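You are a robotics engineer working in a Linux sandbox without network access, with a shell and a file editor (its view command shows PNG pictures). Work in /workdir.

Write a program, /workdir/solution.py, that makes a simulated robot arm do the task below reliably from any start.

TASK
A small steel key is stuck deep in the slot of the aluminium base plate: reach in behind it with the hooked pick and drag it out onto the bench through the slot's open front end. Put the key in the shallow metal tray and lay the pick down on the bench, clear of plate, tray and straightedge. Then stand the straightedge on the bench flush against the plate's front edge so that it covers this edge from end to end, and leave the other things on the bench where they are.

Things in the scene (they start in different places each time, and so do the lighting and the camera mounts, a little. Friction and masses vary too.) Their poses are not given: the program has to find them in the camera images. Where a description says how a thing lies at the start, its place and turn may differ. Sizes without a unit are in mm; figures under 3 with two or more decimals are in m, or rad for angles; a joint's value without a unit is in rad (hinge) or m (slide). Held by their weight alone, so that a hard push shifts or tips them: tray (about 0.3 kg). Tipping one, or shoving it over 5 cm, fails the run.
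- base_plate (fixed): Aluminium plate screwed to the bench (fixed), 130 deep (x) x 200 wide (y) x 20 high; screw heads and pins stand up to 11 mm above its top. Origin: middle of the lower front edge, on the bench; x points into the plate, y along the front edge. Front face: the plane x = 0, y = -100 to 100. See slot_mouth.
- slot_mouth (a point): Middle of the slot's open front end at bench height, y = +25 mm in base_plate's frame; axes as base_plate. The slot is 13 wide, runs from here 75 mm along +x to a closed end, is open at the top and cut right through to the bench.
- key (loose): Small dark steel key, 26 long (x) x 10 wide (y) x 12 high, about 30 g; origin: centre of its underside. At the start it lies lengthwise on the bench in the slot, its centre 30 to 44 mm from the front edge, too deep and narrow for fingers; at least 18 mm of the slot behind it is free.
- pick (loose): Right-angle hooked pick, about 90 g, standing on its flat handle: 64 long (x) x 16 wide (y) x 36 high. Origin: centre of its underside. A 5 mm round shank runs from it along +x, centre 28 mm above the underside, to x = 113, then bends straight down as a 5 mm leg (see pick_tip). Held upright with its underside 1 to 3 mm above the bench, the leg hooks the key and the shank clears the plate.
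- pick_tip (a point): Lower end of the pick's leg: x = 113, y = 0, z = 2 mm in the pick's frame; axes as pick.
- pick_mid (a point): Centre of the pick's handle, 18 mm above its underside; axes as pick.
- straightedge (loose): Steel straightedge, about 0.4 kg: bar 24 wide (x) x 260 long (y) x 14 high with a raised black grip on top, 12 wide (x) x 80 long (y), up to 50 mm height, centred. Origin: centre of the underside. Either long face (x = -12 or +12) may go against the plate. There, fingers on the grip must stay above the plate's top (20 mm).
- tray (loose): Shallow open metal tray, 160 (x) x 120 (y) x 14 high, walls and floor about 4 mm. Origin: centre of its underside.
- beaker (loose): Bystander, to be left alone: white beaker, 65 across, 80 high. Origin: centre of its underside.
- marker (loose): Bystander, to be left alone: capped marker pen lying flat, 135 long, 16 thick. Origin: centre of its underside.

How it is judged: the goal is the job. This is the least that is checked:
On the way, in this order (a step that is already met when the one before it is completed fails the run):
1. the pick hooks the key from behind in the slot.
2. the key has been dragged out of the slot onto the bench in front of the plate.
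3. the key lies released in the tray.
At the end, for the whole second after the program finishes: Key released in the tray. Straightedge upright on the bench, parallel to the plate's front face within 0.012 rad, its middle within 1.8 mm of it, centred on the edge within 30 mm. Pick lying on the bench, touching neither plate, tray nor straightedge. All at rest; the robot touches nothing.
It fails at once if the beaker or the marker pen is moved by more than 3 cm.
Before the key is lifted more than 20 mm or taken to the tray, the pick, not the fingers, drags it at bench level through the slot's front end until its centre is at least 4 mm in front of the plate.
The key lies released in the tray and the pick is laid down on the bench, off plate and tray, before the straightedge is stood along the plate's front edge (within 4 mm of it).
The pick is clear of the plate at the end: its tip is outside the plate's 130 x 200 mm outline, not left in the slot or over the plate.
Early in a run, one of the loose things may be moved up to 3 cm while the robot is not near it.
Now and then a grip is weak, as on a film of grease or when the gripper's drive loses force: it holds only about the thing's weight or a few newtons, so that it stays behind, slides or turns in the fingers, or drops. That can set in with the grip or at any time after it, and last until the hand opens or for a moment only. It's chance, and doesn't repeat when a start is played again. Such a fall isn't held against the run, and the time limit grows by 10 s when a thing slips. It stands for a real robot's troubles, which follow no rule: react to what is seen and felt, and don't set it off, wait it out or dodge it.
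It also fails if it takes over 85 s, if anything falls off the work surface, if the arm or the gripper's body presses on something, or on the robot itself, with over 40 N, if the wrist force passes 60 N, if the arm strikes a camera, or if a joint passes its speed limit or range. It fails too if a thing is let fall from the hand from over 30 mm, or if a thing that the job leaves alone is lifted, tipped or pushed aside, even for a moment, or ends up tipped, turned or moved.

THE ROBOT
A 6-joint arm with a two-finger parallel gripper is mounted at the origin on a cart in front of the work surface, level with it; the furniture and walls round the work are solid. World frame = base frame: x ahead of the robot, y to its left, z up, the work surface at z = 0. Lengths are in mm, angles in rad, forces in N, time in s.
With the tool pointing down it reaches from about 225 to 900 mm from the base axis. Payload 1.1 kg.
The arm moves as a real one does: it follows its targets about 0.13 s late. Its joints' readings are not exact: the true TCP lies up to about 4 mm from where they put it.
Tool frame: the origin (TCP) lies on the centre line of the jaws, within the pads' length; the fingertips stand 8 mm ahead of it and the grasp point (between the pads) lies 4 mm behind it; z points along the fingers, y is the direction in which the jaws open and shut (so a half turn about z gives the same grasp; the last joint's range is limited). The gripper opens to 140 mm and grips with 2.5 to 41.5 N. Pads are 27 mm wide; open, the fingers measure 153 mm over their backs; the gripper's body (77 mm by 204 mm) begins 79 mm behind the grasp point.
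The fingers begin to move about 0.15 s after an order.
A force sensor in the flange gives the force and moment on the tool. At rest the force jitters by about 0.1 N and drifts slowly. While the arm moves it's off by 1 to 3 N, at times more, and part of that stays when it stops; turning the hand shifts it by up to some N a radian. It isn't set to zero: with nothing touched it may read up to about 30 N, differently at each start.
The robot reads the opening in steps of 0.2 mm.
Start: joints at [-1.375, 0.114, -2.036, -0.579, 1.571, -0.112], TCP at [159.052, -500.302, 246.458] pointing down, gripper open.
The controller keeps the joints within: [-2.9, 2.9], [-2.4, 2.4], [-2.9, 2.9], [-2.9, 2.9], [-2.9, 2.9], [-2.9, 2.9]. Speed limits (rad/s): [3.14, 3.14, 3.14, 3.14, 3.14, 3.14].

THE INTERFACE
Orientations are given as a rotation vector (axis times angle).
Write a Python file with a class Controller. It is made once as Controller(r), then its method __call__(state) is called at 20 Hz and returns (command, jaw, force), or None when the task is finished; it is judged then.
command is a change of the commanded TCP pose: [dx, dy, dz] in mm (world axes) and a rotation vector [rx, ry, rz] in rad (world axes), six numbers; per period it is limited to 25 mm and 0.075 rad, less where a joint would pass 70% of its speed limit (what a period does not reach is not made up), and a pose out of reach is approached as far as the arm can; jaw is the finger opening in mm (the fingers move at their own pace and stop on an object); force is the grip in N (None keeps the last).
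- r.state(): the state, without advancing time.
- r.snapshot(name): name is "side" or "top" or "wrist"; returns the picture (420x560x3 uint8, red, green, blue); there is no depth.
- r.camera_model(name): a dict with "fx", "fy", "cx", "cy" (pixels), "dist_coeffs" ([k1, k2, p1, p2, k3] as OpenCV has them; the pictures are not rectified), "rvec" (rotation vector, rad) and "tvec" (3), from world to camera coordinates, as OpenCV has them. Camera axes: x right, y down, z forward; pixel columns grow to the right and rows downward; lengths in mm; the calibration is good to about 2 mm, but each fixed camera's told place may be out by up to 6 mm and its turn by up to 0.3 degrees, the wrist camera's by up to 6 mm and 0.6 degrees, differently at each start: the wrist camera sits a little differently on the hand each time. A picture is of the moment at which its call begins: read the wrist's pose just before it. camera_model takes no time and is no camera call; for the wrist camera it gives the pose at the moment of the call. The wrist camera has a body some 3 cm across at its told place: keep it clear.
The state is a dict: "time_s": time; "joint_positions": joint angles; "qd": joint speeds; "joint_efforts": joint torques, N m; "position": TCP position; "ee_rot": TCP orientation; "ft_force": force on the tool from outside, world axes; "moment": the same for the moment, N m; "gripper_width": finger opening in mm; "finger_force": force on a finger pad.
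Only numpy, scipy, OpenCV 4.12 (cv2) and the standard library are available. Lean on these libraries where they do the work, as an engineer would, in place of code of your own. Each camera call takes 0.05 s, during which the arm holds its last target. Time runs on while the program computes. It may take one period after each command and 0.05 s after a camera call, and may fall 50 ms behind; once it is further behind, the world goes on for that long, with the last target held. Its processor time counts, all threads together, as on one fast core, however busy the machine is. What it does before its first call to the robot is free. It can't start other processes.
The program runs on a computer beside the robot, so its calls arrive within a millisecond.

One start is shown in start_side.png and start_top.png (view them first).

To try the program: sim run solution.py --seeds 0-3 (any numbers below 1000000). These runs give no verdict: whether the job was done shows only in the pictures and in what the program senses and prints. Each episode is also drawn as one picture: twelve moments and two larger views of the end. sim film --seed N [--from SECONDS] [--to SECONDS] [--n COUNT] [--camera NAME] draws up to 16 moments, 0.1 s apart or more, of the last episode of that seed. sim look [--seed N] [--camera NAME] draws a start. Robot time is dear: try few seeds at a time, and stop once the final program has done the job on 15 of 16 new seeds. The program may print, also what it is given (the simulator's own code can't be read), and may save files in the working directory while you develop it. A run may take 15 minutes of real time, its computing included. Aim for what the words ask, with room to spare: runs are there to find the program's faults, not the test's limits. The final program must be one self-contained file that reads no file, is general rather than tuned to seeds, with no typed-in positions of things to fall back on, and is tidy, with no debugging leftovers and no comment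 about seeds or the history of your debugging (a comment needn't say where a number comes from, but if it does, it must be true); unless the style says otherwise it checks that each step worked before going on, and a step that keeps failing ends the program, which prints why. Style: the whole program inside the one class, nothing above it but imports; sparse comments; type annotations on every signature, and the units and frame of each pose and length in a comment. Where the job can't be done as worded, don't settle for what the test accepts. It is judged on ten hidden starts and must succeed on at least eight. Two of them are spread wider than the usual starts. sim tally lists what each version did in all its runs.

```bash
cd /workdir; ls -la; sim --help; nproc; python3 -c "import cv2,scipy,numpy;print(cv2.__version__,scipy.__version__,numpy.__version__)"
```

View /workdir/start_side.png

View /workdir/start_top.png

```text
total 664
drwxr-xr-x  3 agent agent   4096 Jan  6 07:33 .
drwxr-xr-x 23 root  root    4096 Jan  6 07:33 ..
drwxr-xr-x  2 agent agent   4096 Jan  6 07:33 pics
-rw-r--r--  1 agent agent 293637 Jan  1  1970 start_side.png
-rw-r--r--  1 agent agent 369934 Jan  1  1970 start_top.png
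usage: sim [-h] {run,look,film,tally} ...

positional arguments:
  {run,look,film,tally}

options:
  -h, --help            show this help message and exit
4
4.12.0 1.16.1 2.3.5
```

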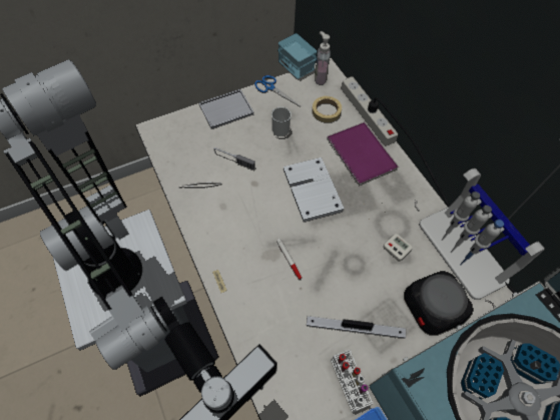

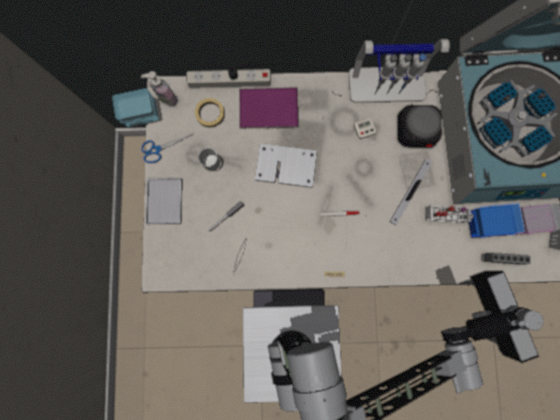

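```bash
cd /workdir; for c in run look film tally; do sim $c --help; done; for s in 0 1 2 3 4 5; do sim look --seed $s --camera top; done; ls pics; sim tally
```

```text
usage: sim run [-h] [--seeds SEEDS] [--film] program

positional arguments:
  program

options:
  -h, --help     show this help message and exit
  --seeds SEEDS
  --film
usage: sim look [-h] [--seed SEED] [--camera CAMERA]

options:
  -h, --help       show this help message and exit
  --seed SEED
  --camera CAMERA
usage: sim film [-h] [--seed SEED] [--from START] [--to STOP] [--n N]
                [--camera CAMERA]

options:
  -h, --help       show this help message and exit
  --seed SEED
  --from START
  --to STOP
  --n N
  --camera CAMERA
usage: sim tally [-h] [program]

positional arguments:
  program

options:
  -h, --help  show this help message and exit
picture: /workdir/pics/look_1.png
picture: /workdir/pics/look_2.png
picture: /workdir/pics/look_3.png
picture: /workdir/pics/look_4.png
picture: /workdir/pics/look_5.png
picture: /workdir/pics/look_6.png
look_1.png
look_2.png
look_3.png
look_4.png
look_5.png
look_6.png
no runs yet
```

```bash
cd /workdir; python3 -c "
import cv2,numpy as np
I=[cv2.imread(f'pics/look_{i}.png') for i in range(1,7)]
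print(I[0].shape)
cv2.imwrite('m.png',np.vstack([np.hstack(I[:3]),np.hstack(I[3:])]))"
```

View /workdir/m.png

```text
(420, 560, 3)
```

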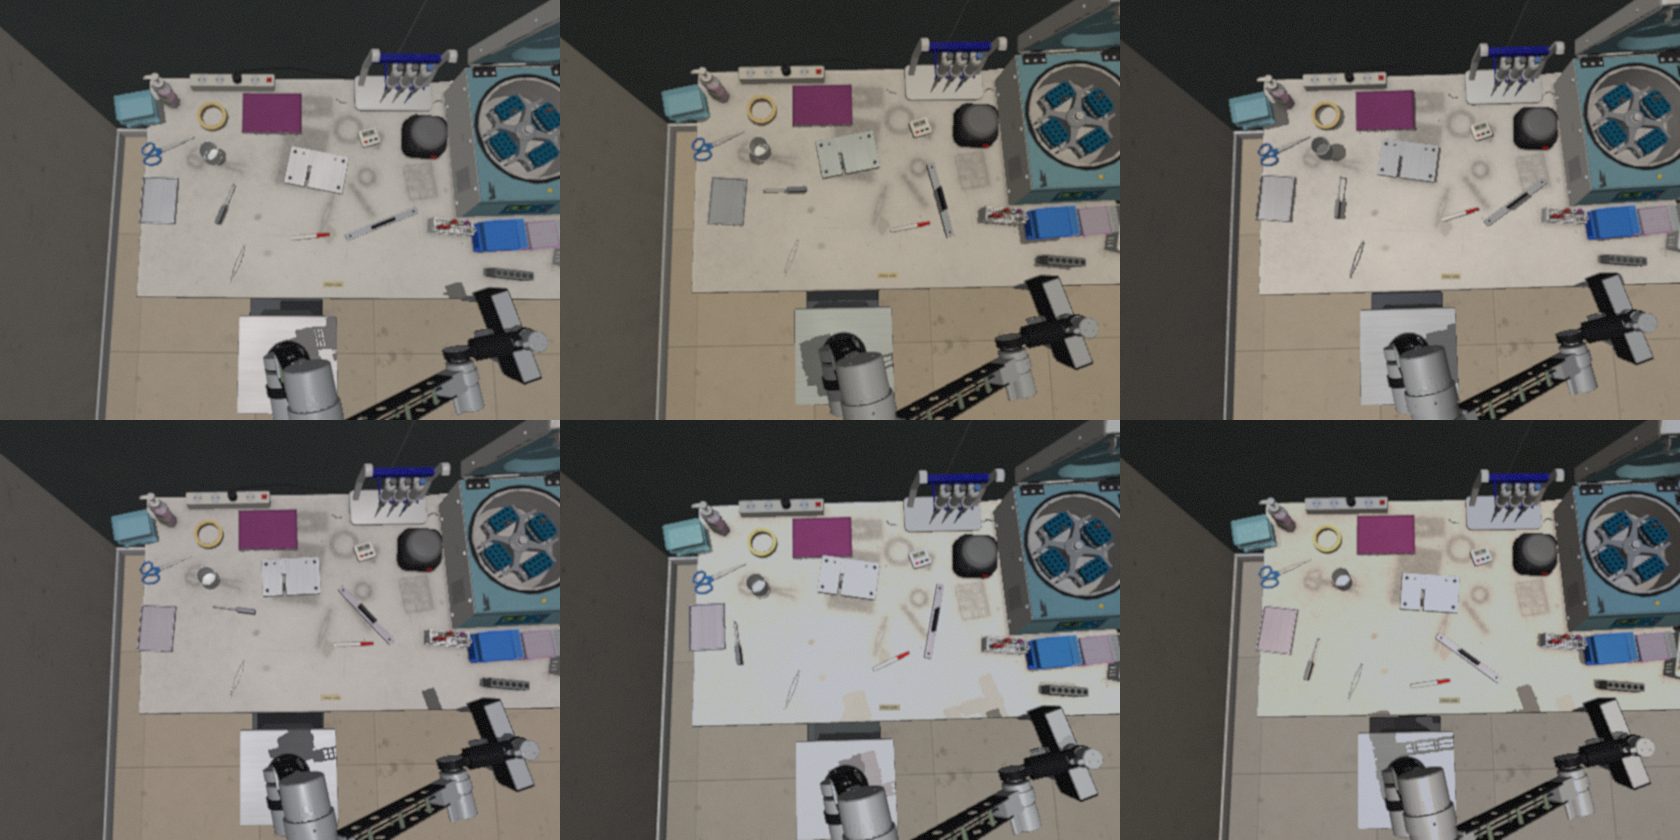

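```bash
cd /workdir; mkdir -p d; cat > probe.py <<'E'
import numpy as np, cv2, pickle, time
from scipy.spatial.transform import Rotation as R
class Controller:
    def __init__(s,r):
        s.r=r; s.g=s.run(); s.log=[]; s.shots=[]
    def __call__(s,st):
        s.st=st; s.log.append(st)
        return next(s.g,None)
    def shot(s,n):
        st=s.r.state(); m=s.r.camera_model(n); s.shots.append((n,st,m,s.r.snapshot(n)))
    def go(s,p,yaw,jaw=140):
        Rt=R.from_euler('z',yaw)*R.from_euler('x',np.pi)
        d=np.array(p)-s.p; w=(Rt*s.R.inv()).as_rotvec()
        n=int(max(np.linalg.norm(d)/12,np.linalg.norm(w)/0.04,4))+1
        u=np.diff((1-np.cos(np.linspace(0,np.pi,n+1)))/2)
        for k in u: yield (list(d*k)+list(w*k),jaw,20)
        s.p=np.array(p,float); s.R=Rt
        for k in range(8): yield ([0]*6,jaw,20)
        print(p,yaw,{k:np.round(v,3).tolist() for k,v in s.st.items()})
    def run(s):
        print(s.st)
        for n in ['top','side','wrist']:
            s.shot(n); print(n,s.shots[-1][2])
        s.p=np.array(s.st['position']); s.R=R.from_rotvec(s.st['ee_rot'])
        print(s.R.as_matrix())
        y0=np.arctan2(s.R.as_matrix()[1,0],s.R.as_matrix()[0,0]); print(y0)
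        yield from s.go([380,-300,246],y0+0.6); s.shot('wrist')
        yield from s.go([480,0,246],y0+1.26); s.shot('wrist'); s.shot('top'); s.shot('side')
        yield from s.go([550,0,150],y0+1.26); s.shot('wrist')
        yield from s.go([550,0,80],y0+1.26,16); s.shot('wrist')
        yield from s.go([450,250,200],y0+1.26); s.shot('wrist')
        pickle.dump((s.shots,s.log),open('/workdir/d/probe.pkl','wb'))
E
sim run probe.py --seeds 0; ls d pics
```

```text
seed 0: ran (8.45 s)
  peaks (forces smoothed over 0.04 s; joint_speed as a share of its limit): {'wrist_N': 2.04, 'joint_speed': 0.3}
  printed:
    {'time_s': 0.0, 'joint_positions': array([-1.37500652,  0.11381223, -2.03572089, -0.57775302,  1.570803  ,
           -0.11201678]), 'qd': array([ 0.00079085, -0.00039143, -0.00164901, -0.00032053, -0.00144361,
           -0.00017175]), 'joint_efforts': array([ 1.46046360e-02, -1.45678779e+01,  1.11576945e+01, -2.16617835e+00,
           -7.75711317e-03,  7.60277972e-03]), 'position': array([ 159.01102087, -500.1071622 ,  246.31183397]), 'ee_rot': array([-2.53518207e+00,  1.85424936e+00,  1.13015042e-03]), 'ft_force': array([ 3.15421358,  5.82463333, -9.74109328]), 'moment': array([ 0.19587544, -0.01487501,  0.05506874]), 'finger_force': 0.0, 'gripper_width': 139.732}
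    top {'fx': 398.37548028922765, 'fy': 398.37548028922765, 'cx': 283.58305490884567, 'cy': 206.96665383216924, 'dist_coeffs': array([-0.01200498,  0.        ,  0.        ,  0.        ,  0.        ]), 'rvec': array([ 2.14197362, -2.13600712,  0.17349424]), 'tvec': array([  13.86381846,  508.4209474 , 1278.78578161])}
    side {'fx': 447.7704281127347, 'fy': 447.7704281127347, 'cx': 273.9809687438983, 'cy': 204.06258361158302, 'dist_coeffs': array([0.00618406, 0.        , 0.        , 0.        , 0.        ]), 'rvec': array([ 2.5379169 , -0.64440388,  0.15597479]), 'tvec': array([-433.79559699,  215.82503445, 1242.17308547])}
    wrist {'fx': 419.6551805770529, 'fy': 419.6551805770529, 'cx': 275.57153553872195, 'cy': 213.79949554752633, 'dist_coeffs': array([-0.04420601,  0.        ,  0.        ,  0.        ,  0.        ]), 'rvec': array([-0.47044344,  3.04427662,  0.38493007]), 'tvec': array([-12.20070001, 475.64938618, 547.4362123 ])}
    [[ 3.02968956e-01 -9.53000408e-01 -1.84835980e-04]
     [-9.52999925e-01 -3.02968990e-01  9.66271027e-04]
     [-9.76856253e-04 -1.16601449e-04 -9.99999516e-01]]
    -1.262989680240042
    [380, -300, 246] -0.662989680240042 {'time_s': 1.8, 'joint_positions': [-0.791, 0.024, -2.136, -0.589, 1.571, -0.127], 'qd': [0.001, 0.003, 0.003, 0.0, -0.002, -0.0], 'joint_efforts': [0.686, -8.707, 11.084, -2.484, 0.0, 0.124], 'position': [379.735, -300.299, 246.193], 'ee_rot': [2.97, -1.023, 0.001], 'ft_force': [-1.765, 5.447, -10.006], 'moment': [0.134, 0.136, 0.053], 'finger_force': 0.0, 'gripper_width': 139.732}
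    [480, 0, 246] -0.002989680240041981 {'time_s': 3.6, 'joint_positions': [-0.124, 0.014, -2.146, -0.59, 1.571, -0.12], 'qd': [-0.0, 0.003, 0.001, 0.0, 0.0, -0.001], 'joint_efforts': [0.831, -8.429, 11.07, -2.474, -0.031, 0.11], 'position': [479.863, -0.462, 246.232], 'ee_rot': [3.141, -0.006, 0.002], 'ft_force': [-6.315, 1.806, -10.011], 'moment': [-0.019, 0.231, 0.06], 'finger_force': 0.0, 'gripper_width': 139.732}
    [550, 0, 150] -0.002989680240041981 {'time_s': 4.65, 'joint_positions': [-0.107, 0.325, -2.088, -0.845, 1.571, -0.104], 'qd': [0.001, -0.002, -0.0, -0.001, -0.001, 0.0], 'joint_efforts': [1.455, -17.048, 9.357, -2.493, -0.003, 0.14], 'position': [550.212, -0.253, 151.026], 'ee_rot': [3.141, -0.005, 0.004], 'ft_force': [-5.742, 1.936, -9.85], 'moment': [-0.016, 0.221, 0.063], 'finger_force': 0.0, 'gripper_width': 139.732}
    [550, 0, 80] -0.002989680240041981 {'time_s': 5.4, 'joint_positions': [-0.107, 0.477, -2.133, -1.043, 1.571, -0.104], 'qd': [-0.0, 0.0, -0.001, -0.003, 0.001, 0.001], 'joint_efforts': [1.002, -18.704, 5.991, -2.493, 0.005, 0.132], 'position': [551.046, -0.202, 81.535], 'ee_rot': [3.141, -0.004, 0.006], 'ft_force': [-5.864, 2.089, -10.113], 'moment': [-0.013, 0.214, 0.053], 'finger_force': 0.0, 'gripper_width': 29.143}
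    [450, 250, 200] -0.002989680240041981 {'time_s': 7.1, 'joint_positions': [0.392, 0.165, -2.128, -0.723, 1.57, 0.396], 'qd': [0.0, -0.0, 0.004, 0.002, 0.0, 0.002], 'joint_efforts': [0.456, -11.272, 10.255, -1.575, -0.118, 0.139], 'position': [449.912, 249.527, 200.212], 'ee_rot': [3.142, -0.005, 0.002], 'ft_force': [-5.861, 2.087, -9.967], 'moment': [-0.01, 0.23, 0.063], 'finger_force': 0.0, 'gripper_width': 139.732}
seed 0 drawn, picture: /workdir/pics/film_1_0.png
1 run
d:
probe.pkl

pics:
film_1_0.png
look_1.png
look_2.png
look_3.png
look_4.png
look_5.png
look_6.png
```

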